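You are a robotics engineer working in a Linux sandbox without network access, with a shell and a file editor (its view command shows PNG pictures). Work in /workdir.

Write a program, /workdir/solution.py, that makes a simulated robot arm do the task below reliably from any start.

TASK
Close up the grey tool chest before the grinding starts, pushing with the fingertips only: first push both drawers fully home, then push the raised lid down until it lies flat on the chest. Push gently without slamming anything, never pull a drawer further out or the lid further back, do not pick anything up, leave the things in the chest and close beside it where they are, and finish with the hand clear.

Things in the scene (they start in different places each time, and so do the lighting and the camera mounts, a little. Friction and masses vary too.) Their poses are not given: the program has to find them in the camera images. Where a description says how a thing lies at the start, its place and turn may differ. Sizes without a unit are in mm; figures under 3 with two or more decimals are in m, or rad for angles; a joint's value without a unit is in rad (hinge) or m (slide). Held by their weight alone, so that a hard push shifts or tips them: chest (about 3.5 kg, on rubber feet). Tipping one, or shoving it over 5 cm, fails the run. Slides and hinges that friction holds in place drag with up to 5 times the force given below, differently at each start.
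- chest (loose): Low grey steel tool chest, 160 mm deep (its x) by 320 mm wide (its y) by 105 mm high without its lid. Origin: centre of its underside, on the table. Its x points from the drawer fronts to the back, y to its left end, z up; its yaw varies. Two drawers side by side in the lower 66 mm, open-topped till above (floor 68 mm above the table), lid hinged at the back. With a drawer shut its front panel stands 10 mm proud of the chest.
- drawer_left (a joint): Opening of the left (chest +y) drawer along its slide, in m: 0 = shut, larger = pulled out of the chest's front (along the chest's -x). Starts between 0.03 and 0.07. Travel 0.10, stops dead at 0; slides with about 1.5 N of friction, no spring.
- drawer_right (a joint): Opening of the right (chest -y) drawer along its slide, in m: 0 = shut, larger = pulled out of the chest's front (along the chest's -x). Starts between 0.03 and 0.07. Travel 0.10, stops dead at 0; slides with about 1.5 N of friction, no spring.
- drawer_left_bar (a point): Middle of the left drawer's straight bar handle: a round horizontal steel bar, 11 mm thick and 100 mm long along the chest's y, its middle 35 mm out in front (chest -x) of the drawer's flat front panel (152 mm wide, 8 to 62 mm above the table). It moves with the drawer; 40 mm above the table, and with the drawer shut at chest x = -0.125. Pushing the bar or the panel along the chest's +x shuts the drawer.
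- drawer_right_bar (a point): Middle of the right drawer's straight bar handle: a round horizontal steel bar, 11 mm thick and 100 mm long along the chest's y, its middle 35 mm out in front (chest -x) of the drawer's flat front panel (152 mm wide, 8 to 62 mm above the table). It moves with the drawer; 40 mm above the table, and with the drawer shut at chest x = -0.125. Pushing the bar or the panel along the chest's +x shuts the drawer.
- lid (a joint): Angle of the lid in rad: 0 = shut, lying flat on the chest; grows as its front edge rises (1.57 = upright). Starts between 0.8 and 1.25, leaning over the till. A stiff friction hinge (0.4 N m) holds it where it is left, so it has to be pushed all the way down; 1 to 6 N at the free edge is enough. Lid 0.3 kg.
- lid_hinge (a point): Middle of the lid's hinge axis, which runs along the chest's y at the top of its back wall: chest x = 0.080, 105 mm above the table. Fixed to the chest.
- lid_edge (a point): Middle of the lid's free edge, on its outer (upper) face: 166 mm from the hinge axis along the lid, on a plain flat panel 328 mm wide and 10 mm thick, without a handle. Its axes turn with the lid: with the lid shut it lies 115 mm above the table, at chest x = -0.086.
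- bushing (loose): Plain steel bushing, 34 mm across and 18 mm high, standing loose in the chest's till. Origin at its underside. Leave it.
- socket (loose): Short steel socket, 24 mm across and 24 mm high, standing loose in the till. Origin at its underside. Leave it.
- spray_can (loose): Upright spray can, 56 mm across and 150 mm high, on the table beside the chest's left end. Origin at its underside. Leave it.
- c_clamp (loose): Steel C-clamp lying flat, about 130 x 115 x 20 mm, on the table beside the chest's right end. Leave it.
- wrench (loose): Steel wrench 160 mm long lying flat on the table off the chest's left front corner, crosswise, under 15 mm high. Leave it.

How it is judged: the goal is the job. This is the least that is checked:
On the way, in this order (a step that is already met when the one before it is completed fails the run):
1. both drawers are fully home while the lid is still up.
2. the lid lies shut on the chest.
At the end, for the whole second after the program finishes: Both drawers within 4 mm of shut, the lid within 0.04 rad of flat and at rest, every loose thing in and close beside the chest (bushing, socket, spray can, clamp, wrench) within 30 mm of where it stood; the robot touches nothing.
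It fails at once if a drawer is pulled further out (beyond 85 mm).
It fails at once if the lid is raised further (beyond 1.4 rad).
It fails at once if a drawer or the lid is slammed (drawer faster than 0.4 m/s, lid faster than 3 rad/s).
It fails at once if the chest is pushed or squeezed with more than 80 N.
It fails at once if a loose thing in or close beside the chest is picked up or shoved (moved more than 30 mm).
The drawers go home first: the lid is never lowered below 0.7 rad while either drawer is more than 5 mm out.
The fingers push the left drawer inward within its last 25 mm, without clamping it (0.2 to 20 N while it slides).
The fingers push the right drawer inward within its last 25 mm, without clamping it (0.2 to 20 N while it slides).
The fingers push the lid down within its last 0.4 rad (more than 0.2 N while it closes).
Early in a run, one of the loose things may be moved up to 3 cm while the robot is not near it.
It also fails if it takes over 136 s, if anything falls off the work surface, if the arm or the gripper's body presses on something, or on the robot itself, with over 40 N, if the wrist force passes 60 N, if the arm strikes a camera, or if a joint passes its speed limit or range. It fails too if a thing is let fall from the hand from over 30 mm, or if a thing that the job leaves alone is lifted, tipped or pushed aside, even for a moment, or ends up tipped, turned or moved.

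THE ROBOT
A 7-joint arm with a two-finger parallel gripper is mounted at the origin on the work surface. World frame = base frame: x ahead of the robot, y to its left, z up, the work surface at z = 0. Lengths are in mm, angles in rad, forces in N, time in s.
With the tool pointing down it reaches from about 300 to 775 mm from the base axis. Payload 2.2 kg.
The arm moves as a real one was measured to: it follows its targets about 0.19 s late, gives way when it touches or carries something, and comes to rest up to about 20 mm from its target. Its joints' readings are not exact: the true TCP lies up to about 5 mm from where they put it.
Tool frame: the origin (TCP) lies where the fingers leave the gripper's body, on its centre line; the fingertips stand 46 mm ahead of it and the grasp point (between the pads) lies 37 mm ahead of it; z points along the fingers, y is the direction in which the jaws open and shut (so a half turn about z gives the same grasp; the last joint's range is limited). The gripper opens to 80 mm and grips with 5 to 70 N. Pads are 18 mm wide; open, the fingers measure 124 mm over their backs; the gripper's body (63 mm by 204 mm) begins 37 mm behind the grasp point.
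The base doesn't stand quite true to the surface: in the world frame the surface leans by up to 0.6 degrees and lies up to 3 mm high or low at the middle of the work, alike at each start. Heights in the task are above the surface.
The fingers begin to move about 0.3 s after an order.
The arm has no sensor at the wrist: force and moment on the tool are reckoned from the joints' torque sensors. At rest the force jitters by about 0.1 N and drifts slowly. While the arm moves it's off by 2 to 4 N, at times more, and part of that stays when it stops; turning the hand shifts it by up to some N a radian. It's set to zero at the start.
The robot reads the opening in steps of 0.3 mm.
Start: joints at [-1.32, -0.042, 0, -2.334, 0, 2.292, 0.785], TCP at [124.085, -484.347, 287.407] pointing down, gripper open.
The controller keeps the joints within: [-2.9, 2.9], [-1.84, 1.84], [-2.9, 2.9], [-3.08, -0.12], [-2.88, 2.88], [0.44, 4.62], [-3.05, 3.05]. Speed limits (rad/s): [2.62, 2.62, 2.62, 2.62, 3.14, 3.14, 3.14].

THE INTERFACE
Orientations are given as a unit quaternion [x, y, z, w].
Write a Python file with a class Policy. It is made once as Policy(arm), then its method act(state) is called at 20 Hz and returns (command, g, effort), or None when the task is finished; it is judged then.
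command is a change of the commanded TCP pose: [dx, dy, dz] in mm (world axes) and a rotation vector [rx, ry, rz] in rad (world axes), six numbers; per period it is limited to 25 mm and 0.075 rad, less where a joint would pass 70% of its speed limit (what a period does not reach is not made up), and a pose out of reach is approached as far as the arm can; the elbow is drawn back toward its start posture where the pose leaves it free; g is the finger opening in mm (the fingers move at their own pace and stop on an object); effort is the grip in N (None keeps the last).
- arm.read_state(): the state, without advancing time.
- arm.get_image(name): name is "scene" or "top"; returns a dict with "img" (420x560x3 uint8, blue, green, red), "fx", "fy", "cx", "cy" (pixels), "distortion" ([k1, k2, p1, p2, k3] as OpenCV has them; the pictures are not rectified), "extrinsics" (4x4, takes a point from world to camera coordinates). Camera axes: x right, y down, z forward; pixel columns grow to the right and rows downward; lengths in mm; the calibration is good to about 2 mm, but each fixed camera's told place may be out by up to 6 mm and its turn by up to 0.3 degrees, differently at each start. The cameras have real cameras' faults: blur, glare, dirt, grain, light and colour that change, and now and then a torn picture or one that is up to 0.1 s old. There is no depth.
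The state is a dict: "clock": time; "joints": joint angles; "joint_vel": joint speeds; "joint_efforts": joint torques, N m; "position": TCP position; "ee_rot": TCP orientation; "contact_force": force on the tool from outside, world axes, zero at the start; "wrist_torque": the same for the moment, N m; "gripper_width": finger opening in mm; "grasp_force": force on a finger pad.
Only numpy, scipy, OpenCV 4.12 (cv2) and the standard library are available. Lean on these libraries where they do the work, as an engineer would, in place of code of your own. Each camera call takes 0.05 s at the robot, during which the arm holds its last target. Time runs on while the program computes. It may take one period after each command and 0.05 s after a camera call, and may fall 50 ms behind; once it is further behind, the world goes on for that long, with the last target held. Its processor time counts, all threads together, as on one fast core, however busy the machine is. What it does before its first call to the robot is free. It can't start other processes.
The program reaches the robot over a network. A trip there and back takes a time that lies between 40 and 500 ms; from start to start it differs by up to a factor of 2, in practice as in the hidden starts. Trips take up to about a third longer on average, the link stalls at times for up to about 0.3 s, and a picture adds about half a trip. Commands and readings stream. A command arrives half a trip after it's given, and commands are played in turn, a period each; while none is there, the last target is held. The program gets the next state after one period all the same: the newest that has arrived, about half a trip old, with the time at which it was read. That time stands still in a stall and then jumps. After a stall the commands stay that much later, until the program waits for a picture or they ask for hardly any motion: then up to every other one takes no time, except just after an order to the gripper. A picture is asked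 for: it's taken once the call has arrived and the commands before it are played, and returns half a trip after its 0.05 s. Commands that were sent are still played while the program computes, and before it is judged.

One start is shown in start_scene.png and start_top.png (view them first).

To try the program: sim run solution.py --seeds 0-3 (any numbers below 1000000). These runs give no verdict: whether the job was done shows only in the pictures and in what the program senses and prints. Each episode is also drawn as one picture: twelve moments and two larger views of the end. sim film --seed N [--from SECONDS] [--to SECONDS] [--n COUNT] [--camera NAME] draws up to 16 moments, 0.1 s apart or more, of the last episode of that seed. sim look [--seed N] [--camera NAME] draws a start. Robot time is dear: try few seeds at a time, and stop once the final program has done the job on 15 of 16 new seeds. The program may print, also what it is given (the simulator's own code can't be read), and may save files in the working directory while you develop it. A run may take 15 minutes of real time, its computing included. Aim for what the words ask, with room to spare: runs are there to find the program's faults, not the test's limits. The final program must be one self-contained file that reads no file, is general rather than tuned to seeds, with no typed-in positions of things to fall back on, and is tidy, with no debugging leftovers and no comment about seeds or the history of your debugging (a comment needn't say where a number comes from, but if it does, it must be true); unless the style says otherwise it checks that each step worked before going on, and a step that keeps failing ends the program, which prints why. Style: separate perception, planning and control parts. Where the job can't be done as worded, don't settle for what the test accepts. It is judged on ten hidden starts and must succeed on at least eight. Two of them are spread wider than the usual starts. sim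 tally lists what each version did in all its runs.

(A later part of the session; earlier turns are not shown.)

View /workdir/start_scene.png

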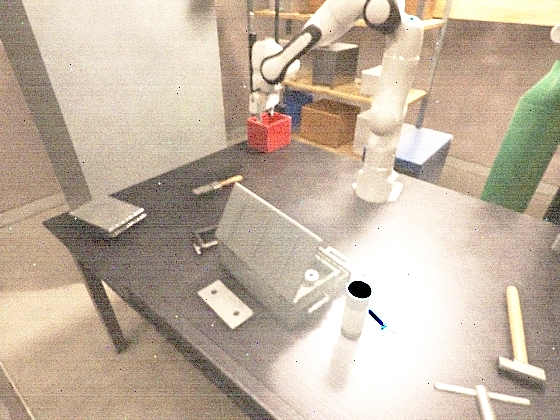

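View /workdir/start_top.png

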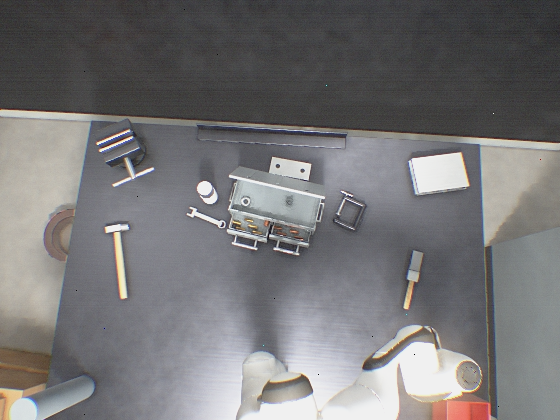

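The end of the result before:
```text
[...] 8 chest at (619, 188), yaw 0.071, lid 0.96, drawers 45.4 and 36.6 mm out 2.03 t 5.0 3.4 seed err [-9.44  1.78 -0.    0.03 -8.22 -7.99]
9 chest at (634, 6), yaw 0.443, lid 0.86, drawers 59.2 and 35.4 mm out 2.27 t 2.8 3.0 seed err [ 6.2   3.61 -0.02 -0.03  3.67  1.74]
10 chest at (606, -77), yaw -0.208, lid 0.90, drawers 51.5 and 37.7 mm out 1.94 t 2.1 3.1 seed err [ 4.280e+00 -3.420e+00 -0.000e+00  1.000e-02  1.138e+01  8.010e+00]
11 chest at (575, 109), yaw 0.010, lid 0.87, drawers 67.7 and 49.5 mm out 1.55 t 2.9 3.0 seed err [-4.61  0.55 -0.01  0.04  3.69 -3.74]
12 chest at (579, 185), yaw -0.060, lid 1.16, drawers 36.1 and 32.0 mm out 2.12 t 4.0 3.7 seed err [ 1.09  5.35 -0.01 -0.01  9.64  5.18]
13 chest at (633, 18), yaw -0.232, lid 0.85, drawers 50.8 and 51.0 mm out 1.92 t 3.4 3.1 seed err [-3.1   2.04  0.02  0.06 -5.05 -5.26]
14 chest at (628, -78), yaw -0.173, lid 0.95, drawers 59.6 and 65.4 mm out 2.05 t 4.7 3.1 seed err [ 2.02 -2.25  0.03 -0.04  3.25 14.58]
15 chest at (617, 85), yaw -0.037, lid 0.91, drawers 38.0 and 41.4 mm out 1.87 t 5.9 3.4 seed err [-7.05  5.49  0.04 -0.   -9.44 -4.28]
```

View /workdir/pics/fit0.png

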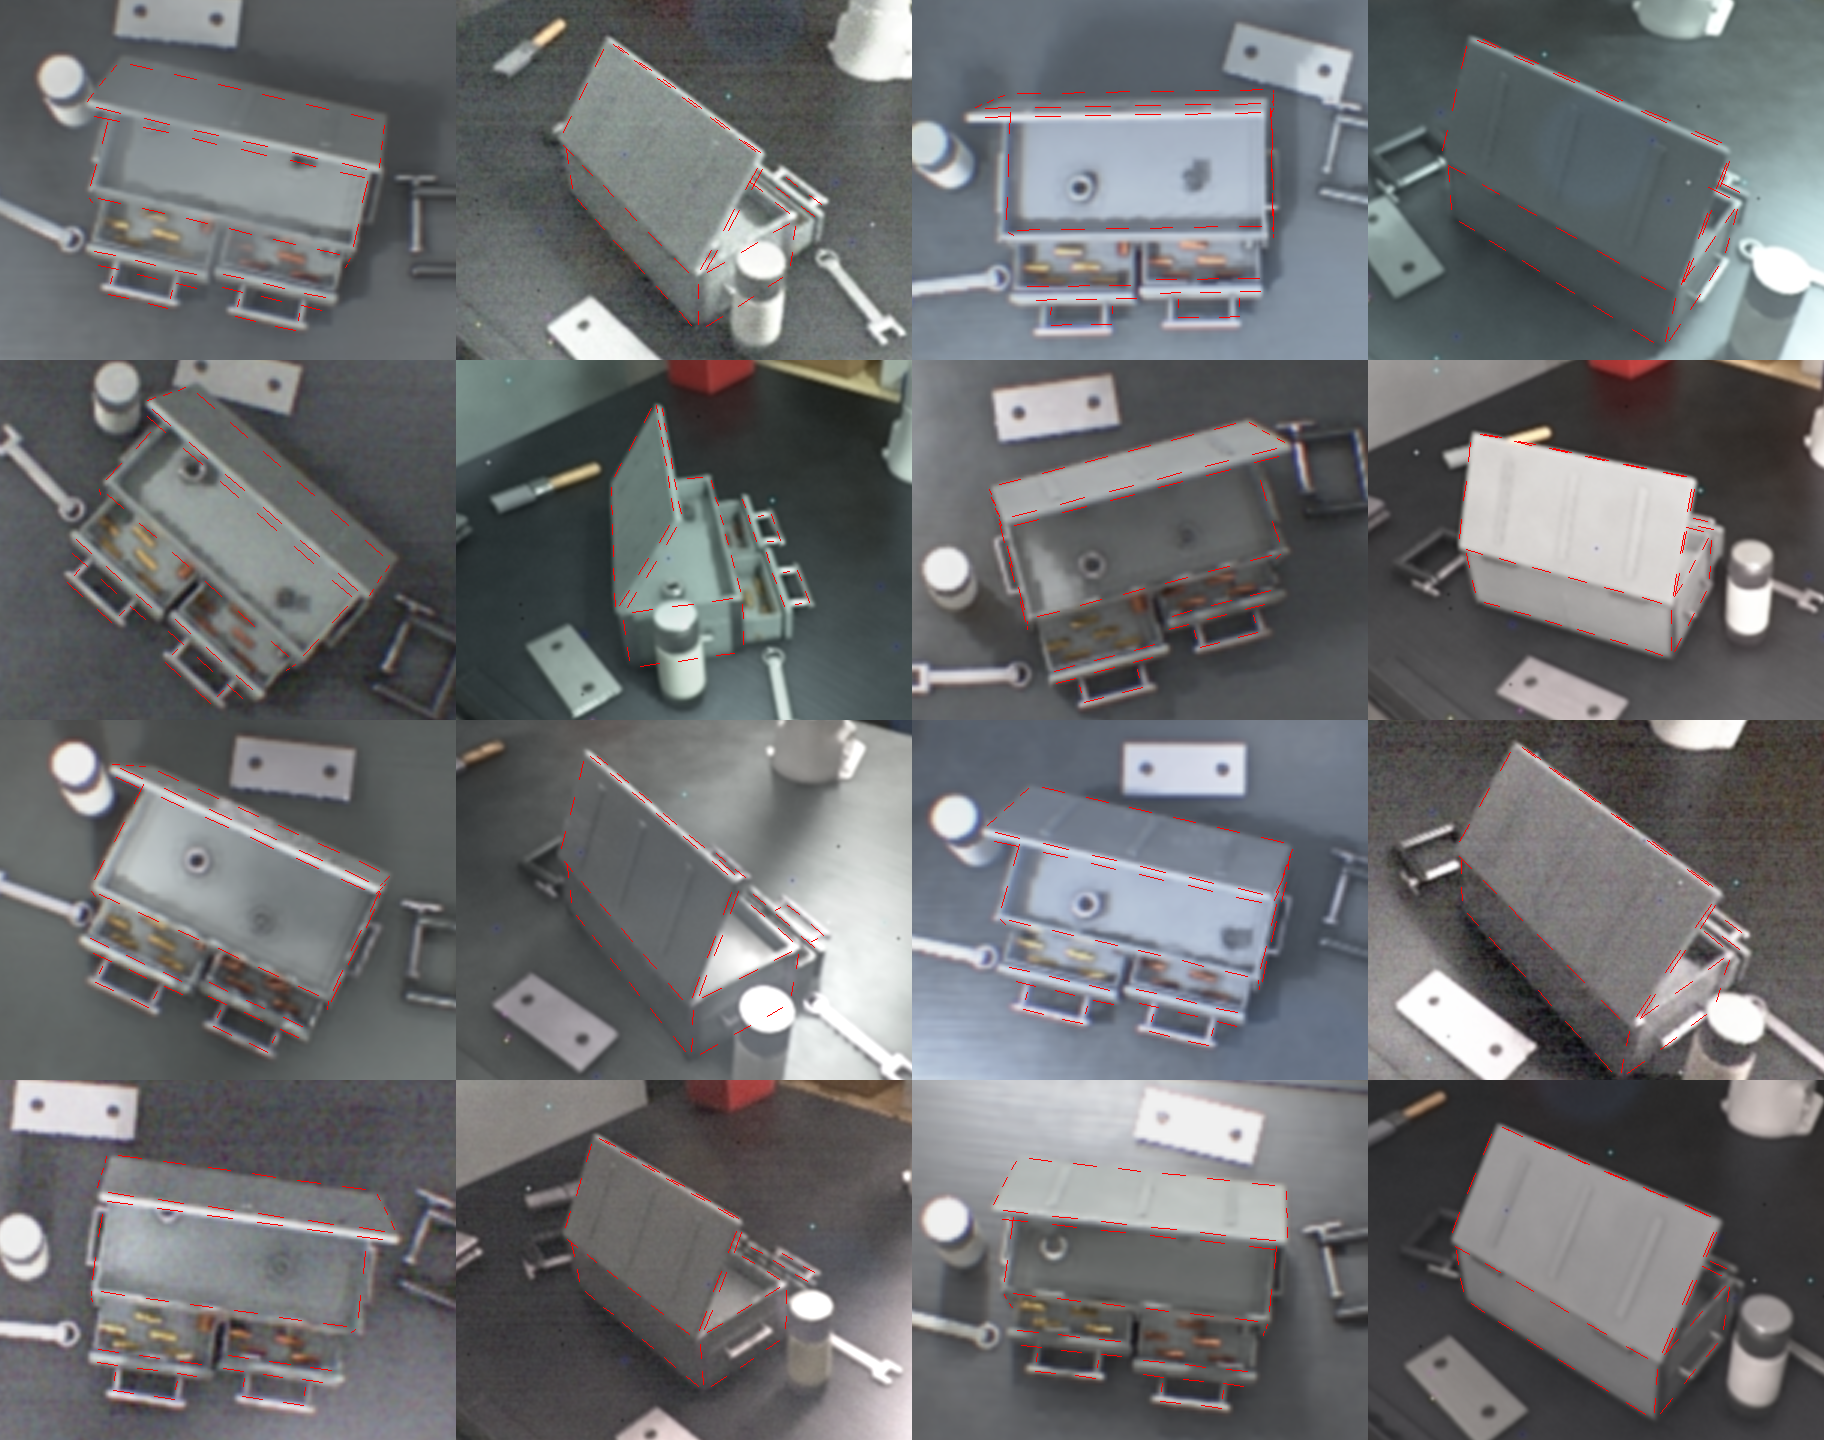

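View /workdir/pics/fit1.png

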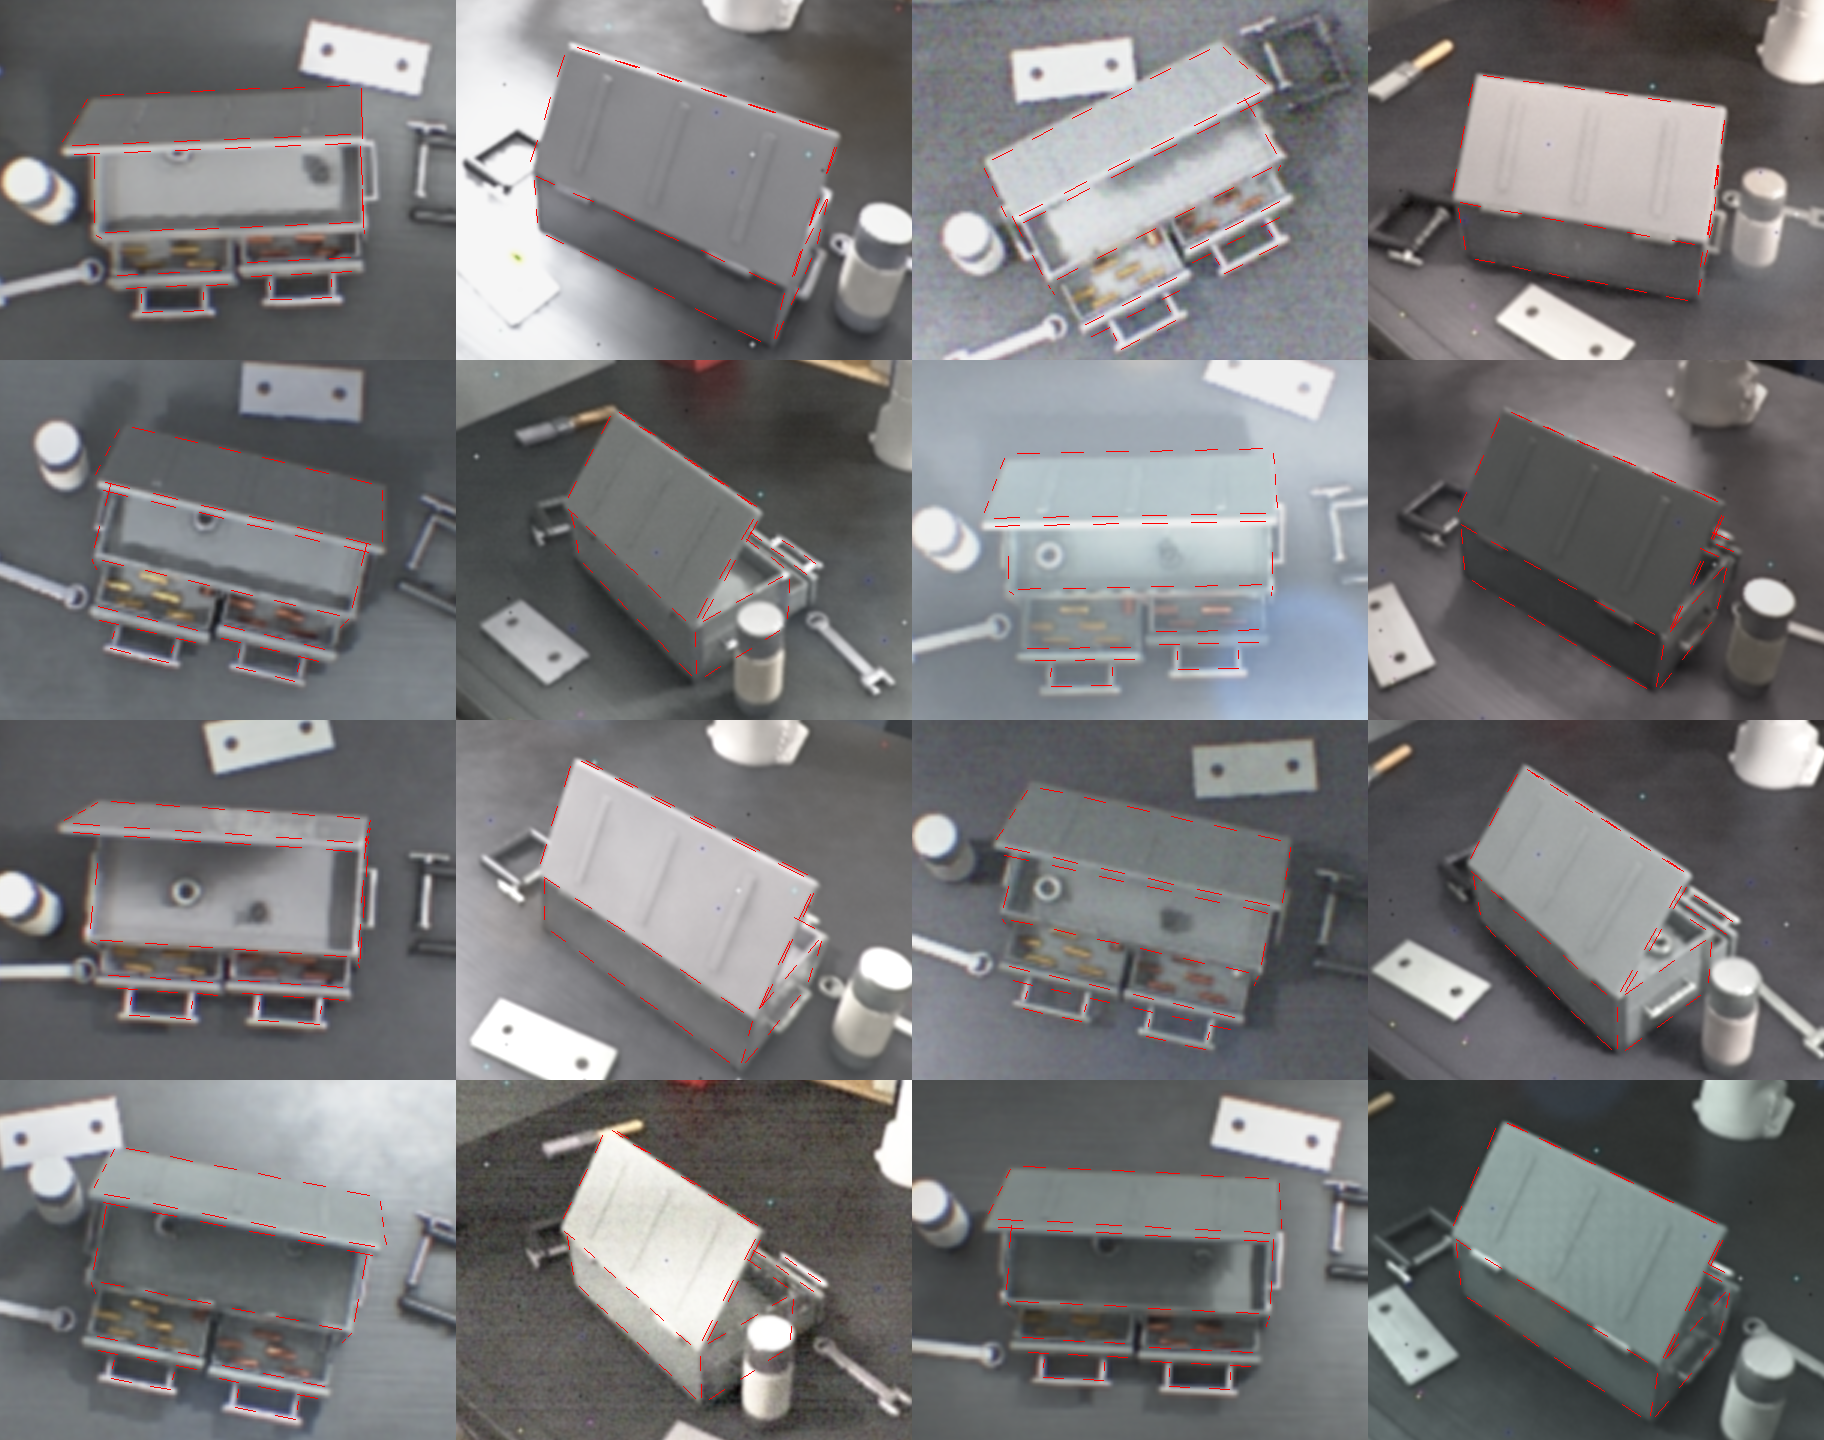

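```bash
cd /workdir; cat > dev/p_ctl.py <<'E'
PERIOD=.05
def hand_down(yaw): return Rotation.from_euler("z",yaw)*Rotation.from_euler("x",np.pi)
class Policy:
    def __init__(s,arm):
        s.arm=arm; s.finder=ChestFinder(); s.g=s.run(); s.tag='';
    def act(s,st):
        s.st=st; s.tip=st['position']+Rotation.from_quat(st['ee_rot']).apply([0,0,46]); s.F=st['contact_force']
        return next(s.g,None)
    def step(s,p,yaw):
        d=p-s.cmd; dy=yaw-s.yaw; s.cmd=p.copy(); s.yaw=yaw
        return np.r_[d,0,0,dy],0.,20.
    def hold(s,t):
        for _ in range(int(t/PERIOD)): yield s.step(s.cmd,s.yaw)
    def move(s,p,yaw,v,polar=False):
        a=s.cmd.copy();y0=s.yaw;T=max(np.linalg.norm(p-a)/v*1.5,abs(yaw-y0)/.7,.5);n=int(T/PERIOD)
        for i in range(1,n+1):
            u=i/n;u=u*u*(3-2*u);q=a+u*(p-a)
            if polar:
                za,zb=np.log(a[0]+1j*a[1]),np.log(p[0]+1j*p[1]);z=np.exp(za+u*(zb-za));q[:2]=z.real,z.imag
            yield s.step(q,y0+u*(yaw-y0))
    def settle(s,p):
        for k in range(3):
            yield from s.hold(1.2)
            e=p-s.tip;print(s.tag,'err',e.round(1),'bias',(s.cmd-p).round(1),'F',s.F.round(1),'rot',(Rotation.from_quat(s.st['ee_rot'])*hand_down(s.yaw).inv()).as_rotvec().round(3))
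            if np.linalg.norm(e)<2:break
            yield from s.move(s.cmd+e,s.yaw,50)
    def run(s):
        s.cmd=s.tip.copy();s.yaw=Rotation.from_quat(s.st['ee_rot']).as_euler('xyz')[2]
        ch,sc=s.finder.search([View([s.arm.get_image(c) for _ in range(2)]) for c in('top','scene')]);print(ch,sc);s.chest=ch
        for side,y in DRAWER_Y.items():
            x0=BAR_X-5.5-9-getattr(ch,side)-30
            s.tag='hover';p=ch.to_world([x0,y,130.]);yield from s.move(p,ch.yaw,200,True);yield from s.settle(p)
            s.tag='low';q=ch.to_world([x0,y,24.]);yield from s.move(s.cmd+q-p,ch.yaw,80);yield from s.settle(q)
            s.tag='push'+side;d=ch.rotation().apply([1,0,0.]);F0=s.F.copy()
            while True:
                x=ch.to_local(s.tip)[0];f=-(s.F-F0)@d
                if f>11 or x>-125:break
                yield s.step(s.cmd+d*PERIOD*(20 if x<-170 else 7),s.yaw)
            s.tag='hold'+side;yield from s.hold(1.5);print('stop',ch.to_local(s.tip).round(1),(s.F-F0).round(1))
            s.tag='back';yield from s.move(s.cmd-d*40,s.yaw,50);yield from s.move(s.cmd+[0,0,100],s.yaw,100)
        def pt(a,r): return ch.to_world(lid_to_chest(r,0,10,a)+[9*min(1,max(a,0)/.2),0,0])
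        s.tag='up';yield from s.move(np.r_[s.cmd[:2],330],s.yaw,150)
        a=ch.lid+.2;p=pt(a,142);q=np.r_[p[:2],330];yield from s.move(q,s.yaw,150);yield from s.settle(q)
        yield from s.move(s.cmd+p-q,s.yaw,80);yield from s.settle(p)
        s.tag='lid';F0=s.F.copy();a0=a
        while a>-.2:
            if np.linalg.norm(s.F-F0)>19:break
            b=a-PERIOD*(.18 if a>.15 else .06);r=lambda a:128+14*max(a,0)/a0
            yield s.step(s.cmd+pt(b,r(b))-pt(a,r(a)),s.yaw);a=b
        s.tag='holdlid';yield from s.hold(1.5);print('lid',a,ch.to_local(s.tip).round(1),(s.F-F0).round(1))
        s.tag='up';yield from s.move(s.cmd+[0,0,120],s.yaw,100);yield from s.hold(1)
E
cat > dev/wrap.py <<'E'

import pickle as _pk
_P=Policy
class Policy(_P):
    def act(s,st):
        r=_P.act(s,st)
        if not hasattr(s,'L'): s.L=[]
        s.L.append((st,s.tag,s.cmd.copy()))
        if r is None: _pk.dump((s.chest.vector(),s.L),open('/workdir/data/log_%d_%d.pkl'%(s.chest.x,s.chest.y),'wb'))
        return r
E
cat dev/p_head.py dev/p_perc.py dev/p_ctl.py dev/wrap.py > dev/exp1.py; time sim run dev/exp1.py --seeds 0-1; ls data/log*; python3 -c "import matplotlib"
```

```text
seed 0: ran (82.23 s, 3.67 s of it while the program computed)
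  peaks (forces smoothed over 0.04 s; joint_speed as a share of its limit): {'wrist_N': 17.72, 'joint_speed': 0.2}
  printed:
    chest at (611, -6), yaw -0.237, lid 0.94, drawers 60.2 and 53.2 mm out 1.9926245509108624
    hover err [ 0.9  2.5 -2. ] bias [0. 0. 0.] F [-9.  -2.8 -2.7] rot [0.001 0.014 0.015]
    hover err [1.4 0.2 0.5] bias [ 0.9  2.5 -2. ] F [-6.5 -2.3 -0. ] rot [0.002 0.014 0.015]
    low err [4.5 1.  0.2] bias [ 0.9  2.5 -2. ] F [-9.2 -0.5  0.3] rot [0.002 0.014 0.012]
    low err [-0.3  0.1 -0.3] bias [ 5.4  3.5 -1.9] F [-9.8 -4.6 -2.9] rot [0.    0.008 0.013]
    stop [-134.1   83.5   23.9] [-14.5   5.3   7.9]
    hover err [-2.  -2.4  4.1] bias [-0. -0.  0.] F [-7.3 -1.5 -0.3] rot [ 0.004  0.021 -0.021]
    hover err [-1.2  0.9  0.9] bias [-2.  -2.4  4.1] F [-8.9 -3.2 -1.3] rot [ 0.002  0.014 -0.019]
    low err [ 7.4  1.7 -6.4] bias [-2.  -2.4  4.1] F [-7.7 -1.4 -1. ] rot [-0.007  0.012 -0.011]
    low err [ 0.1  0.6 -0.3] bias [ 5.4 -0.7 -2.3] F [-8.8 -1.6 -0.8] rot [-0.006  0.012 -0.007]
    stop [-134.3  -79.1   24. ] [-11.5   2.1   7.1]
    up err [2.4 2.5 4.4] bias [0. 0. 0.] F [-8.7 -0.1 -1.8] rot [ 0.007 -0.014  0.019]
    up err [ 0.1 -1.  -0.1] bias [2.4 2.5 4.4] F [-7.8 -2.9 -2.2] rot [ 0.008 -0.014  0.02 ]
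    up err [-1.3 -0.9 -3.8] bias [2.4 2.5 4.4] F [-8.8 -1.7 -0.2] rot [0.007 0.014 0.019]
    up err [-0.1 -0.  -0.5] bias [1.1 1.6 0.6] F [-8.1 -2.4  2. ] rot [0.007 0.013 0.018]
    lid -0.20241951390591065 [-38.5   1.6 117.5] [-2.9  1.6 14.5]
seed 1: ran (85.72 s, 4.58 s of it while the program computed)
  peaks (forces smoothed over 0.04 s; joint_speed as a share of its limit): {'wrist_N': 18.11, 'joint_speed': 0.22}
  printed:
    chest at (601, 160), yaw -0.029, lid 1.20, drawers 63.7 and 57.2 mm out 1.9946200657355977
    hover err [ 0.7  2.3 -1.9] bias [0. 0. 0.] F [3.6 6.5 1.5] rot [-0.001  0.016  0.011]
    hover err [1.  1.5 0.6] bias [ 0.7  2.3 -1.9] F [2.  7.1 0.2] rot [-0.005  0.013  0.015]
    low err [3.8 2.7 0.1] bias [ 0.7  2.3 -1.9] F [1.7 6.4 1.7] rot [-0.001  0.015  0.012]
    low err [-0.5  0.1 -0.2] bias [ 4.6  5.  -1.7] F [ 1.3  4.7 -0.6] rot [-0.002  0.007  0.015]
    stop [-137.4   83.2   23.9] [-14.4   1.7   5.5]
    hover err [-1.2 -2.2  4.2] bias [0. 0. 0.] F [2.2 7.5 1.1] rot [-0.005  0.021 -0.02 ]
    hover err [-1.3  0.1  0.9] bias [-1.2 -2.2  4.2] F [ 3.2  6.9 -1.3] rot [-0.004  0.013 -0.018]
    low err [ 6.8  3.3 -6.4] bias [-1.2 -2.2  4.2] F [1.8 7.5 0.7] rot [-0.011  0.009 -0.011]
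    low err [-0.   0.5 -0.3] bias [ 5.6  1.2 -2.2] F [1.8 6.6 1.4] rot [-0.011  0.01  -0.008]
    stop [-137.6  -79.1   24. ] [-13.1  -0.    5. ]
    up err [1.1 4.7 4.2] bias [0. 0. 0.] F [ 1.   7.3 -0.9] rot [-0.    -0.013  0.02 ]
    up err [ 0.1 -0.5  0. ] bias [1.1 4.7 4.2] F [ 3.3  6.  -0.9] rot [-0.    -0.013  0.021]
    up err [-0.9 -1.1 -3.2] bias [1.1 4.7 4.2] F [3.3 8.  1.6] rot [-0.005  0.013  0.021]
    up err [-0.2 -0.9 -0.2] bias [0.2 3.7 1. ] F [0.7 6.6 0.8] rot [-0.005  0.013  0.021]
    lid -0.20076963077706558 [-41.    2.3 117.5] [-1.4 -1.6 17.3]
seed 0 drawn, picture: /workdir/pics/film_18_0.png
seed 1 drawn, picture: /workdir/pics/film_18_1.png
2 run
data/log_601_159.pkl
data/log_611_-6.pkl

real	2m13.813s
user	0m0.030s
sys	0m0.012s
Traceback (most recent call last):
  File "<string>", line 1, in <module>
    import matplotlib
ModuleNotFoundError: No module named 'matplotlib'
```

View /workdir/pics/film_18_1.png

```bash
cd /workdir; cat > dev/pl.py <<'E'
import sys,pickle
exec(open('dev/p_head.py').read())
np.set_printoptions(suppress=True,linewidth=200)
v,L=pickle.load(open(sys.argv[1],'rb'));ch=Chest(*v);last=None
for i,(st,tag,cmd) in enumerate(L):
    if tag!=last and tag[:4] in('push','lid'):F0=st['contact_force']
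    last=tag
    if tag[:4] in('push','hold','lid') and tag!='pushright' and tag!='holdright' and i%5==0:
        tip=ch.to_local(st['position']+Rotation.from_quat(st['ee_rot']).apply([0,0,46]))
        r=tip-HINGE
        print(tag,'%.2f'%st['clock'],'cmd',ch.to_local(cmd).round(1),'tip',tip.round(1),'F',ch.rotation().inv().apply(st['contact_force']-F0).round(1), 'a %.2f r %.0f'%(np.arctan2(r[2],-r[0]),np.hypot(r[0],r[2])) if 'lid' in tag else '')
E
python3 dev/pl.py data/log_601_159.pkl;python3 dev/pl.py data/log_611_-6.pkl
```

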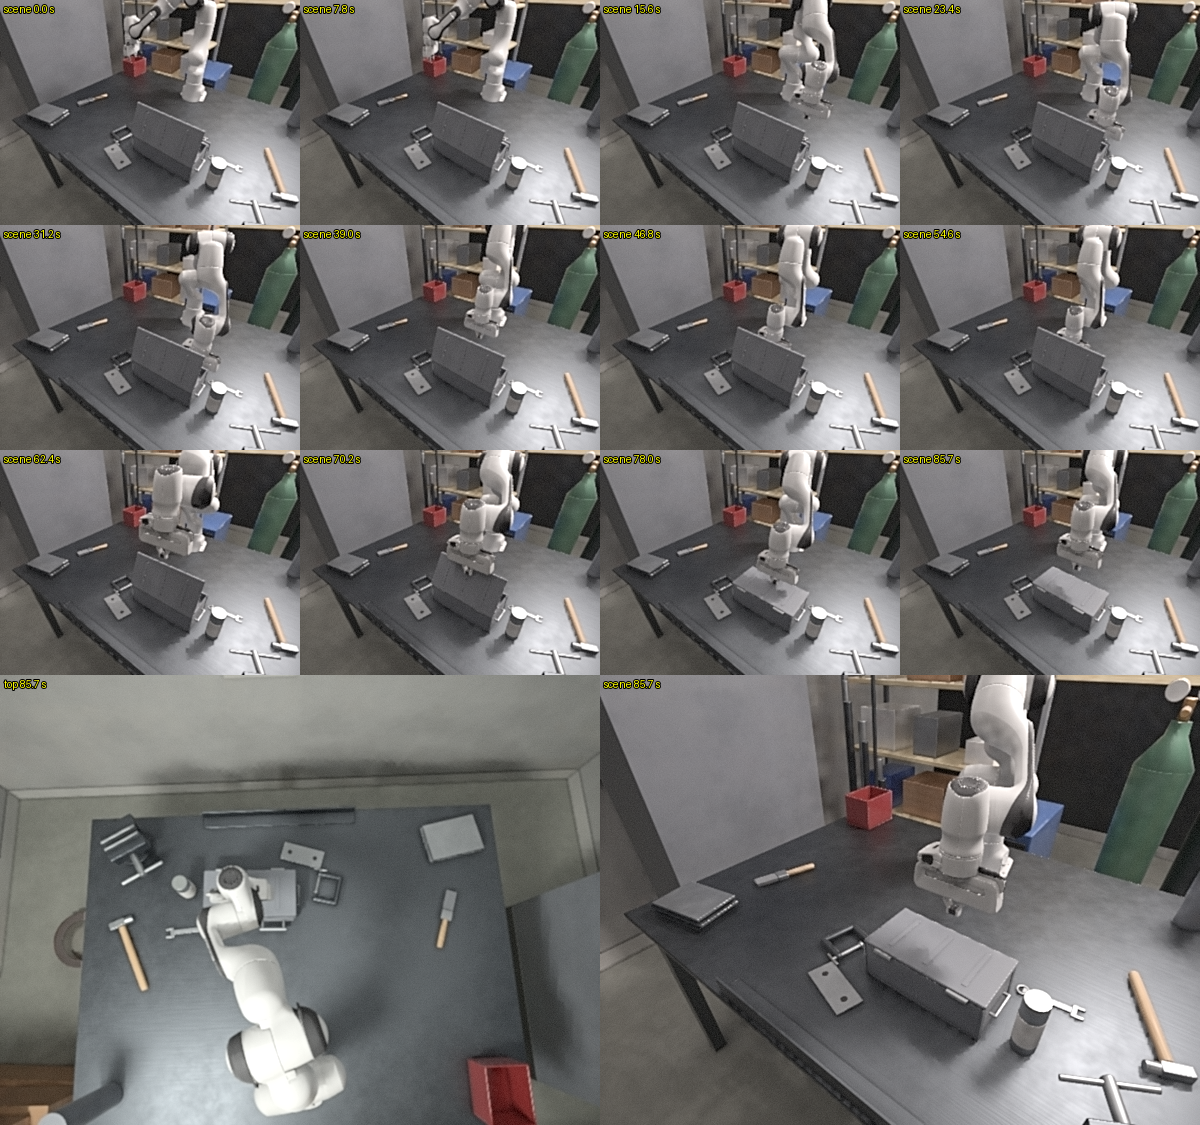

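```text
pushleft 20.16 cmd [-224.7   84.1   22.3] tip [-232.7   78.9   24.2] F [-0.1  0.3 -0.2] 
pushleft 20.35 cmd [-219.7   84.1   22.3] tip [-232.7   78.8   24.2] F [-0.2  0.1 -0.7] 
pushleft 20.61 cmd [-214.7   84.1   22.3] tip [-232.2   78.9   24.3] F [ 0.2 -0.6  0.1] 
pushleft 20.90 cmd [-209.7   84.1   22.3] tip [-227.3   79.5   24.6] F [ 0.4  1.1 -1.2] 
pushleft 21.15 cmd [-204.7   84.1   22.3] tip [-222.4   80.5   24.4] F [ 1.1  0.7 -1.6] 
pushleft 21.42 cmd [-199.7   84.1   22.3] tip [-217.2   81.5   24.1] F [0.1 2.3 1.6] 
pushleft 21.67 cmd [-194.7   84.1   22.3] tip [-212.3   82.4   23.8] F [-1.2  1.2  1.4] 
pushleft 21.85 cmd [-189.7   84.1   22.3] tip [-208.8   82.9   23.7] F [-0.4  3.2  1.4] 
pushleft 22.13 cmd [-184.7   84.1   22.3] tip [-203.6   83.7   23.6] F [-0.7  1.7 -0.2] 
pushleft 22.34 cmd [-179.7   84.1   22.3] tip [-199.6   84.    23.6] F [-0.3  2.7  1.1] 
pushleft 22.64 cmd [-174.7   84.1   22.3] tip [-198.9   83.8   23.5] F [-5.4  3.3  3.4] 
pushleft 22.87 cmd [-169.7   84.1   22.3] tip [-198.6   83.8   23.5] F [-4.7  3.   3.8] 
pushleft 23.14 cmd [-164.7   84.1   22.3] tip [-194.5   83.8   23.5] F [-5.4  2.1  3.3] 
pushleft 23.40 cmd [-159.7   84.1   22.3] tip [-189.2   83.7   23.5] F [-5.5  1.3  1.7] 
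pushleft 23.65 cmd [-154.7   84.1   22.3] tip [-184.2   83.7   23.5] F [-5.2  2.1  2.8] 
pushleft 23.92 cmd [-149.7   84.1   22.3] tip [-179.    83.7   23.6] F [-5.7  1.7  1.6] 
pushleft 24.17 cmd [-144.7   84.1   22.3] tip [-174.    83.7   23.6] F [-7.2  2.5  5.4] 
pushleft 24.34 cmd [-139.7   84.1   22.3] tip [-170.5   83.7   23.6] F [-6.3  1.7  3. ] 
pushleft 24.63 cmd [-137.3   84.1   22.3] tip [-164.7   83.7   23.6] F [-4.1  1.4  2.6] 
pushleft 24.88 cmd [-135.6   84.1   22.3] tip [-159.8   83.6   23.6] F [-4.9  0.1  3.8] 
pushleft 25.14 cmd [-133.8   84.1   22.3] tip [-154.8   83.6   23.6] F [-4.6  2.   3.9] 
pushleft 25.36 cmd [-132.1   84.1   22.3] tip [-152.8   83.6   23.6] F [-5.1  2.9  2.5] 
pushleft 25.67 cmd [-130.3   84.1   22.3] tip [-150.7   83.6   23.6] F [-4.4  1.8  2.7] 
pushleft 25.90 cmd [-128.6   84.1   22.3] tip [-149.1   83.6   23.6] F [-6.4  3.   2.6] 
pushleft 26.16 cmd [-126.8   84.1   22.3] tip [-147.2   83.6   23.6] F [-7.5  1.   2.3] 
pushleft 26.40 cmd [-125.1   84.1   22.3] tip [-145.5   83.6   23.6] F [-5.4  1.2  1.8] 
pushleft 26.56 cmd [-123.3   84.1   22.3] tip [-144.4   83.6   23.6] F [-5.8  0.5  2. ] 
pushleft 26.80 cmd [-121.6   84.1   22.3] tip [-142.7   83.6   23.6] F [-5.5 -0.2  4. ] 
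pushleft 27.16 cmd [-119.8   84.1   22.3] tip [-140.2   83.6   23.6] F [-5.1 -0.5  2.5] 
pushleft 27.37 cmd [-118.1   84.1   22.3] tip [-138.8   83.5   23.6] F [-6.   1.3  2. ] 
pushleft 27.66 cmd [-116.3   84.1   22.3] tip [-137.6   83.5   23.6] F [-7.6  1.1  3. ] 
pushleft 27.91 cmd [-114.6   84.1   22.3] tip [-137.6   83.5   23.6] F [-7.6  2.   3.4] 
pushleft 28.15 cmd [-112.8   84.1   22.3] tip [-137.5   83.4   23.6] F [-7.6  1.7  4.1] 
pushleft 28.35 cmd [-111.1   84.1   22.3] tip [-137.5   83.4   23.7] F [-7.6  1.1  4.1] 
pushleft 28.67 cmd [-109.3   84.1   22.3] tip [-137.5   83.4   23.7] F [-9.5  0.2  3.7] 
pushleft 28.87 cmd [-107.6   84.1   22.3] tip [-137.4   83.4   23.7] F [-10.2   0.8   3.6] 
pushleft 29.14 cmd [-105.8   84.1   22.3] tip [-137.4   83.3   23.8] F [-10.2   2.4   3.7] 
holdleft 29.40 cmd [-105.1   84.1   22.3] tip [-137.4   83.3   23.8] F [-12.6   1.9   4.2] 
holdleft 29.67 cmd [-105.1   84.1   22.3] tip [-137.4   83.3   23.8] F [-12.6   1.7   5.8] 
holdleft 29.89 cmd [-105.1   84.1   22.3] tip [-137.3   83.2   23.9] F [-14.    0.7   5.5] 
holdleft 30.14 cmd [-105.1   84.1   22.3] tip [-137.4   83.2   23.9] F [-14.7   0.8   5.7] 
holdleft 30.41 cmd [-105.1   84.1   22.3] tip [-137.4   83.2   23.8] F [-14.6   1.1   5.8] 
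holdleft 30.66 cmd [-105.1   84.1   22.3] tip [-137.4   83.2   23.9] F [-14.4   1.1   5.6] 
lid 67.13 cmd [ 71.3   3.7 247. ] tip [ 75.1   0.9 246.9] F [-0.   0.   0.2] a 1.54 r 142
lid 67.37 cmd [ 65.    3.7 245.6] tip [ 75.1   0.9 246.9] F [0.2 0.  0. ] a 1.54 r 142
lid 67.63 cmd [ 58.9   3.7 243.9] tip [ 74.8   0.9 245.5] F [ 1.2  0.1 -0.5] a 1.53 r 141
lid 67.92 cmd [ 52.9   3.7 242. ] tip [ 72.3   1.6 239.4] F [ 2.1 -0.8  0.3] a 1.51 r 135
lid 68.12 cmd [ 47.    3.7 239.8] tip [ 68.7   2.1 237.5] F [ 3.6  1.9 -0.4] a 1.49 r 133
lid 68.40 cmd [ 41.2   3.7 237.4] tip [ 62.2   2.  236.3] F [ 3.2 -0.8 -0.4] a 1.44 r 132
lid 68.67 cmd [ 35.5   3.7 234.7] tip [ 55.7   2.  234.1] F [ 2.5  0.6 -1.1] a 1.38 r 131
lid 68.91 cmd [ 30.    3.7 231.8] tip [ 53.    2.  233.2] F [ 3.8 -0.8  0.3] a 1.36 r 131
lid 69.16 cmd [ 24.6   3.7 228.6] tip [ 52.6   2.  233.1] F [ 7.6 -1.4  3.5] a 1.36 r 131
lid 69.40 cmd [ 19.4   3.7 225.2] tip [ 50.1   2.  232.3] F [ 6.6 -1.4  2.4] a 1.34 r 131
lid 69.66 cmd [ 14.4   3.7 221.6] tip [ 44.5   2.  230.4] F [ 7.6 -1.   2.2] a 1.29 r 130
lid 69.91 cmd [  9.6   3.7 217.7] tip [ 38.9   2.  228.1] F [5.7 0.2 3.3] a 1.25 r 130
lid 70.17 cmd [  4.9   3.7 213.7] tip [ 33.1   2.  225.4] F [7.3 0.2 2.8] a 1.20 r 129
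lid 70.35 cmd [  0.5   3.7 209.5] tip [ 29.1   2.  223.4] F [ 5.6 -0.3  1.5] a 1.16 r 129
lid 70.62 cmd [ -3.7   3.7 205.1] tip [ 23.4   2.  220.1] F [5.5 1.  3.4] a 1.11 r 128
lid 70.91 cmd [ -7.7   3.7 200.5] tip [ 17.3   2.1 216.2] F [5.4 1.1 4.1] a 1.06 r 128
lid 71.13 cmd [-11.5   3.7 195.8] tip [ 12.7   2.1 212.9] F [ 4.  -0.9  4.5] a 1.01 r 127
lid 71.40 cmd [-15.1   3.7 190.9] tip [  7.3   2.1 208.7] F [5.  0.1 5.7] a 0.96 r 127
lid 71.65 cmd [-18.5   3.7 185.9] tip [  2.5   2.1 204.5] F [7.  0.3 5.9] a 0.91 r 126
lid 71.91 cmd [-21.5   3.7 180.8] tip [ -2.4   2.1 199.8] F [2.3 0.9 9.1] a 0.86 r 126
lid 72.16 cmd [-24.4   3.7 175.5] tip [ -6.5   2.1 195.4] F [ 3.5 -0.2  9.4] a 0.81 r 125
lid 72.37 cmd [-27.    3.7 170.2] tip [-10.    2.1 191.3] F [3.1 1.  7. ] a 0.76 r 125
lid 72.62 cmd [-29.4   3.7 164.7] tip [-14.3   2.2 185.9] F [ 2.2 -0.9  7.2] a 0.71 r 124
lid 72.90 cmd [-31.4   3.7 159.2] tip [-18.6   2.2 179.8] F [ 0.8 -0.4  7.6] a 0.65 r 124
lid 73.15 cmd [-33.3   3.7 153.6] tip [-22.    2.2 174.7] F [-0.4  0.5  7.8] a 0.60 r 124
lid 73.42 cmd [-34.9   3.7 147.9] tip [-25.    2.2 169.7] F [2.4 1.6 5.1] a 0.55 r 123
lid 73.66 cmd [-36.2   3.7 142.2] tip [-27.3   2.2 165.7] F [2.2 1.6 5.6] a 0.51 r 123
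lid 73.90 cmd [-39.1   3.7 136.4] tip [-29.2   2.1 161.9] F [3.3 1.4 5.2] a 0.48 r 123
lid 74.17 cmd [-40.8   3.7 133. ] tip [-31.6   2.2 156.1] F [1.8 0.6 4.8] a 0.43 r 123
lid 74.41 cmd [-41.7   3.7 131.1] tip [-33.8   2.2 150.3] F [2.5 1.1 5.9] a 0.38 r 123
lid 74.66 cmd [-42.6   3.7 129.1] tip [-35.8   2.2 144.5] F [3.3 0.2 5.1] a 0.33 r 122
lid 74.91 cmd [-43.5   3.7 127.2] tip [-36.6   2.2 142. ] F [3.5 1.7 6.7] a 0.31 r 122
lid 75.16 cmd [-44.3   3.7 125.3] tip [-37.    2.2 140.5] F [3.7 1.9 4.1] a 0.29 r 122
lid 75.40 cmd [-45.1   3.7 123.4] tip [-37.5   2.3 138.6] F [3.9 2.3 5.7] a 0.28 r 122
lid 75.62 cmd [-45.9   3.7 121.4] tip [-37.9   2.3 136.9] F [4.2 2.4 6.4] a 0.26 r 122
lid 75.91 cmd [-46.6   3.7 119.5] tip [-38.4   2.3 134.7] F [5.2 0.8 5.9] a 0.25 r 122
lid 76.14 cmd [-47.3   3.7 117.6] tip [-38.8   2.3 133. ] F [2.7 0.4 4.7] a 0.23 r 122
lid 76.42 cmd [-47.9   3.7 115.7] tip [-39.2   2.3 130.9] F [ 5.5 -0.   3.5] a 0.21 r 122
lid 76.62 cmd [-48.    3.7 113.7] tip [-39.5   2.3 129.4] F [6.1 0.3 4. ] a 0.20 r 122
lid 76.91 cmd [-48.1   3.7 111.8] tip [-39.9   2.3 127.4] F [ 5.  -0.   5.2] a 0.18 r 122
lid 77.13 cmd [-48.2   3.7 109.9] tip [-40.1   2.3 125.7] F [3.3 0.5 5.5] a 0.17 r 122
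lid 77.41 cmd [-48.3   3.7 108. ] tip [-40.4   2.3 123.7] F [3.5 1.7 4.8] a 0.15 r 122
lid 77.66 cmd [-48.3   3.7 106. ] tip [-40.6   2.3 121.8] F [ 4.3 -0.6  5.4] a 0.14 r 122
lid 77.88 cmd [-48.3   3.7 104.1] tip [-40.8   2.3 120.1] F [3.6 1.9 1.6] a 0.12 r 122
lid 78.06 cmd [-48.2   3.7 102.2] tip [-40.9   2.3 118.8] F [ 3.6 -0.5  4.1] a 0.11 r 122
lid 78.40 cmd [-48.1   3.7 100.3] tip [-41.    2.3 117.8] F [ 2.7 -0.9  6.9] a 0.11 r 122
lid 78.67 cmd [-48.    3.7  98.3] tip [-41.    2.3 117.7] F [ 2.5 -1.   8.4] a 0.10 r 122
lid 78.89 cmd [-47.9   3.7  96.4] tip [-41.    2.3 117.7] F [ 1.6 -1.1  9.8] a 0.10 r 122
lid 79.17 cmd [-47.7   3.7  94.5] tip [-41.    2.3 117.6] F [ 1.6 -1.1 11.1] a 0.10 r 122
lid 79.40 cmd [-47.6   3.7  92.6] tip [-41.    2.3 117.6] F [ 1.3 -1.1 12.3] a 0.10 r 122
lid 79.61 cmd [-47.3   3.7  90.7] tip [-41.    2.3 117.6] F [ 0.5 -1.4 13.5] a 0.10 r 122
holdlid 79.88 cmd [-47.3   3.7  90.3] tip [-41.    2.3 117.5] F [-0.3 -1.5 15.3] a 0.10 r 122
holdlid 80.17 cmd [-47.3   3.7  90.3] tip [-41.    2.3 117.5] F [-0.9 -1.5 16.7] a 0.10 r 122
holdlid 80.42 cmd [-47.3   3.7  90.3] tip [-41.    2.3 117.5] F [-1.1 -1.6 17.2] a 0.10 r 122
holdlid 80.64 cmd [-47.3   3.7  90.3] tip [-41.    2.3 117.5] F [-1.2 -1.4 17.3] a 0.10 r 122
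holdlid 80.88 cmd [-47.3   3.7  90.3] tip [-41.    2.3 117.5] F [-1.2 -1.2 17.3] a 0.10 r 122
holdlid 81.15 cmd [-47.3   3.7  90.3] tip [-41.    2.3 117.5] F [-1.1 -1.7 17.1] a 0.10 r 122
pushleft 18.13 cmd [-221.3   83.7   22.1] tip [-229.4   79.    24.3] F [0.4 0.7 0.7] 
pushleft 18.38 cmd [-216.3   83.7   22.1] tip [-229.3   78.9   24.3] F [0.2 0.1 0.4] 
pushleft 18.64 cmd [-211.3   83.7   22.1] tip [-227.2   79.2   24.6] F [-0.6  2.7  1.5] 
pushleft 18.87 cmd [-206.3   83.7   22.1] tip [-222.7   79.9   24.6] F [1.8 1.1 2.4] 
pushleft 19.15 cmd [-201.3   83.7   22.1] tip [-217.1   80.9   24.3] F [1.1 3.  1.5] 
pushleft 19.41 cmd [-196.3   83.7   22.1] tip [-211.9   81.8   24. ] F [0.5 2.9 1.5] 
pushleft 19.65 cmd [-191.3   83.7   22.1] tip [-207.1   82.6   23.8] F [-0.1  4.2  4.2] 
pushleft 19.86 cmd [-186.3   83.7   22.1] tip [-203.3   83.2   23.7] F [-0.   2.8  1.6] 
pushleft 20.14 cmd [-181.3   83.7   22.1] tip [-197.9   83.9   23.7] F [-0.   4.3  1.8] 
pushleft 20.39 cmd [-176.3   83.7   22.1] tip [-193.5   84.2   23.5] F [-1.   2.   3.6] 
pushleft 20.65 cmd [-171.3   83.7   22.1] tip [-193.4   84.1   23.5] F [-1.5  3.2  2.8] 
pushleft 20.89 cmd [-166.3   83.7   22.1] tip [-193.2   84.    23.5] F [-6.3  2.9  4.9] 
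pushleft 21.15 cmd [-161.3   83.7   22.1] tip [-191.6   84.    23.6] F [-6.8  2.8  5.4] 
pushleft 21.41 cmd [-156.3   83.7   22.1] tip [-186.7   84.    23.6] F [-6.2  4.   5.6] 
pushleft 21.62 cmd [-151.3   83.7   22.1] tip [-182.2   84.    23.6] F [-6.5  2.   3.6] 
pushleft 21.84 cmd [-146.3   83.7   22.1] tip [-177.9   84.    23.6] F [-7.5  3.7  5.4] 
pushleft 22.15 cmd [-141.3   83.7   22.1] tip [-171.8   83.9   23.6] F [-6.8  3.   4.6] 
pushleft 22.37 cmd [-137.6   83.7   22.1] tip [-167.5   83.9   23.6] F [-7.4  4.6  5.8] 
pushleft 22.63 cmd [-135.8   83.7   22.1] tip [-162.9   83.9   23.6] F [-6.8  2.   4.1] 
pushleft 22.90 cmd [-134.1   83.7   22.1] tip [-158.7   83.9   23.6] F [-6.8  3.9  5.7] 
pushleft 23.12 cmd [-132.3   83.7   22.1] tip [-155.8   83.9   23.6] F [-6.7  0.6  5.8] 
pushleft 23.39 cmd [-130.6   83.7   22.1] tip [-153.9   83.9   23.6] F [-7.9  2.4  4.8] 
pushleft 23.65 cmd [-128.8   83.7   22.1] tip [-152.2   83.9   23.6] F [-7.3  0.1  5.6] 
pushleft 23.88 cmd [-127.1   83.7   22.1] tip [-150.5   83.9   23.6] F [-6.9  1.6  4.4] 
pushleft 24.06 cmd [-125.3   83.7   22.1] tip [-149.3   83.9   23.6] F [-6.2  1.8  2.6] 
pushleft 24.36 cmd [-123.6   83.7   22.1] tip [-147.2   83.9   23.6] F [-4.9  1.4  5.9] 
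pushleft 24.64 cmd [-121.8   83.7   22.1] tip [-145.4   83.8   23.6] F [-8.4  2.9  6.3] 
pushleft 24.89 cmd [-120.1   83.7   22.1] tip [-143.8   83.8   23.7] F [-9.1  2.5  4.8] 
pushleft 25.16 cmd [-118.3   83.7   22.1] tip [-141.9   83.8   23.7] F [-6.8  2.5  4.5] 
pushleft 25.39 cmd [-116.6   83.7   22.1] tip [-140.2   83.8   23.7] F [-5.6  2.2  5.2] 
pushleft 25.65 cmd [-114.8   83.7   22.1] tip [-138.4   83.8   23.7] F [-6.5  2.1  6.2] 
pushleft 25.78 cmd [-113.1   83.7   22.1] tip [-137.5   83.8   23.7] F [-7.2  2.3  8.1] 
pushleft 26.16 cmd [-111.3   83.7   22.1] tip [-134.8   83.8   23.7] F [-6.2  0.9  5.7] 
pushleft 26.34 cmd [-109.6   83.7   22.1] tip [-134.2   83.8   23.7] F [-8.4  1.3  4.7] 
pushleft 26.64 cmd [-107.8   83.7   22.1] tip [-134.2   83.7   23.7] F [-9.9  0.1  5.1] 
pushleft 26.88 cmd [-106.1   83.7   22.1] tip [-134.2   83.7   23.7] F [-10.7  -0.7   5.8] 
pushleft 27.12 cmd [-104.3   83.7   22.1] tip [-134.2   83.7   23.8] F [-10.7   0.4   5.3] 
pushleft 27.38 cmd [-102.6   83.7   22.1] tip [-134.1   83.7   23.8] F [-10.9   1.1   5.9] 
holdleft 27.60 cmd [-102.2   83.7   22.1] tip [-134.1   83.6   23.8] F [-12.4   2.1   7.1] 
holdleft 27.90 cmd [-102.2   83.7   22.1] tip [-134.1   83.6   23.9] F [-14.6   1.9   7.6] 
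holdleft 28.12 cmd [-102.2   83.7   22.1] tip [-134.1   83.6   23.9] F [-15.5   1.7   8.3] 
holdleft 28.36 cmd [-102.2   83.7   22.1] tip [-134.1   83.6   23.9] F [-15.2   1.9   8.1] 
holdleft 28.42 cmd [-102.2   83.7   22.1] tip [-134.1   83.5   23.9] F [-15.5   1.9   8.2] 
holdleft 28.90 cmd [-102.2   83.7   22.1] tip [-134.1   83.6   23.9] F [-15.2   1.7   8.1] 
lid 65.14 cmd [ 37.4   1.8 237.8] tip [ 39.1   0.  238.7] F [ 0.1 -0.   0.1] a 1.27 r 140
lid 65.40 cmd [ 31.7   1.8 234.8] tip [ 39.1   0.  238.7] F [-0.1 -0.   0.2] a 1.27 r 140
lid 65.57 cmd [ 26.3   1.8 231.6] tip [ 39.    0.1 238.3] F [-0.2  0.4 -0.4] a 1.27 r 139
lid 65.90 cmd [ 21.    1.8 228.2] tip [ 35.7   0.8 231.4] F [ 2.6 -1.4 -2.6] a 1.23 r 134
lid 66.15 cmd [ 15.8   1.8 224.5] tip [ 34.3   1.  228.2] F [ 1.8  0.2 -2.6] a 1.22 r 131
lid 66.36 cmd [ 10.9   1.8 220.6] tip [ 31.3   1.3 224.2] F [ 0.8  0.8 -0.6] a 1.18 r 129
lid 66.65 cmd [  6.2   1.8 216.5] tip [ 25.3   1.4 220.2] F [ 0.8 -0.4 -2. ] a 1.13 r 128
lid 66.87 cmd [  1.7   1.8 212.3] tip [ 23.4   1.4 219.2] F [ 3.8  0.1 -1.9] a 1.11 r 127
lid 67.13 cmd [ -2.6   1.8 207.8] tip [ 23.    1.4 219. ] F [6.5 1.3 0.7] a 1.11 r 127
lid 67.38 cmd [ -6.7   1.8 203.2] tip [ 22.    1.4 218.3] F [7.5 0.4 3. ] a 1.10 r 127
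lid 67.65 cmd [-10.6   1.8 198.4] tip [ 17.2   1.5 215. ] F [ 6.5 -0.8  0.9] a 1.05 r 127
lid 67.89 cmd [-14.2   1.8 193.5] tip [ 12.4   1.5 211.3] F [ 5.5 -1.6  4. ] a 1.00 r 126
lid 68.14 cmd [-17.6   1.8 188.4] tip [  7.5   1.5 207.3] F [4.9 0.3 3.2] a 0.95 r 125
lid 68.38 cmd [-20.8   1.8 183.2] tip [  3.    1.5 203.2] F [5.8 0.2 2.8] a 0.91 r 125
lid 68.65 cmd [-23.6   1.8 177.9] tip [ -1.8   1.5 198.4] F [ 3.8 -1.5  4.5] a 0.85 r 124
lid 68.83 cmd [-26.3   1.8 172.5] tip [ -5.    1.5 194.9] F [1.7 0.5 4. ] a 0.81 r 124
lid 69.15 cmd [-28.7   1.8 167. ] tip [-10.2   1.5 188.5] F [2.9 0.5 4. ] a 0.75 r 123
lid 69.38 cmd [-30.8   1.8 161.4] tip [-13.7   1.5 183.8] F [-0.1  1.   4.8] a 0.70 r 122
lid 69.64 cmd [-32.7   1.8 155.8] tip [-17.6   1.5 178.2] F [ 0.5 -1.   4.8] a 0.64 r 122
lid 69.88 cmd [-34.3   1.8 150.1] tip [-20.5   1.5 173.5] F [3.3 1.4 5.7] a 0.60 r 122
lid 70.10 cmd [-35.6   1.8 144.4] tip [-22.8   1.5 169.8] F [3.2 3.  2.9] a 0.56 r 122
lid 70.37 cmd [-37.6   1.8 138.6] tip [-25.1   1.5 165.6] F [3.9 1.8 5.1] a 0.52 r 121
lid 70.61 cmd [-40.1   1.8 133.6] tip [-27.1   1.5 161.4] F [3.1 0.8 4. ] a 0.48 r 121
lid 70.88 cmd [-41.    1.8 131.6] tip [-29.7   1.5 155. ] F [ 2.9 -0.9  3.9] a 0.43 r 121
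lid 71.12 cmd [-41.9   1.8 129.7] tip [-31.9   1.5 149.3] F [2.6 1.4 3.3] a 0.38 r 120
lid 71.39 cmd [-42.7   1.8 127.8] tip [-33.4   1.6 144.6] F [3.5 0.5 4.3] a 0.34 r 120
lid 71.63 cmd [-43.5   1.8 125.8] tip [-33.8   1.6 143.2] F [2.9 1.  3.1] a 0.32 r 120
lid 71.88 cmd [-44.3   1.8 123.9] tip [-34.3   1.6 141.5] F [4.  0.6 3.6] a 0.31 r 120
lid 72.15 cmd [-45.1   1.8 122. ] tip [-34.9   1.6 139.4] F [4.4 0.9 4.2] a 0.29 r 120
lid 72.35 cmd [-45.8   1.8 120.1] tip [-35.3   1.6 137.8] F [3.4 0.9 2.6] a 0.28 r 120
lid 72.65 cmd [-46.5   1.8 118.1] tip [-35.8   1.6 135.6] F [4.  0.2 4.5] a 0.26 r 120
lid 72.90 cmd [-47.1   1.8 116.2] tip [-36.2   1.6 133.8] F [2.4 2.2 3.5] a 0.24 r 120
lid 73.12 cmd [-47.4   1.8 114.3] tip [-36.6   1.6 132.2] F [3.5 1.3 3.1] a 0.23 r 120
lid 73.39 cmd [-47.5   1.8 112.4] tip [-36.9   1.6 130.2] F [ 2.7 -1.2  2.6] a 0.21 r 120
lid 73.64 cmd [-47.6   1.8 110.4] tip [-37.2   1.6 128.4] F [3.3 0.5 2.8] a 0.20 r 120
lid 73.90 cmd [-47.7   1.8 108.5] tip [-37.5   1.6 126.5] F [2.4 0.9 2.9] a 0.18 r 119
lid 74.11 cmd [-47.7   1.8 106.6] tip [-37.7   1.6 124.9] F [3.6 0.2 4.1] a 0.17 r 119
lid 74.38 cmd [-47.7   1.8 104.7] tip [-38.    1.6 122.9] F [ 2.7 -0.3  3.7] a 0.15 r 119
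lid 74.64 cmd [-47.7   1.8 102.7] tip [-38.2   1.6 121. ] F [4.4 0.1 4.8] a 0.13 r 119
lid 74.87 cmd [-47.6   1.8 100.8] tip [-38.4   1.6 119.3] F [3.1 1.1 4. ] a 0.12 r 119
lid 75.13 cmd [-47.5   1.8  98.9] tip [-38.5   1.6 117.7] F [1.6 2.2 4.3] a 0.11 r 119
lid 75.38 cmd [-47.4   1.8  97. ] tip [-38.5   1.6 117.7] F [1.8 2.2 5.3] a 0.11 r 119
lid 75.65 cmd [-47.3   1.8  95. ] tip [-38.5   1.6 117.7] F [1.3 1.7 7.1] a 0.11 r 119
lid 75.88 cmd [-47.1   1.8  93.1] tip [-38.5   1.6 117.6] F [0.8 1.5 8.7] a 0.11 r 119
lid 76.15 cmd [-46.9   1.8  91.2] tip [-38.5   1.6 117.6] F [-0.5  1.6 10.2] a 0.11 r 119
holdlid 76.32 cmd [-46.7   1.8  89.7] tip [-38.5   1.6 117.6] F [-1.2  1.3 11.2] a 0.11 r 119
holdlid 76.61 cmd [-46.7   1.8  89.7] tip [-38.5   1.6 117.5] F [-1.9  1.2 12.8] a 0.11 r 119
holdlid 76.87 cmd [-46.7   1.8  89.7] tip [-38.5   1.6 117.5] F [-2.9  1.  14.2] a 0.10 r 119
holdlid 77.14 cmd [-46.7   1.8  89.7] tip [-38.5   1.6 117.5] F [-3.3  1.  14.3] a 0.10 r 119
holdlid 77.37 cmd [-46.7   1.8  89.7] tip [-38.5   1.6 117.5] F [-3.5  1.  14.5] a 0.10 r 119
holdlid 77.60 cmd [-46.7   1.8  89.7] tip [-38.5   1.6 117.5] F [-3.4  0.8 14.6] a 0.10 r 119
```

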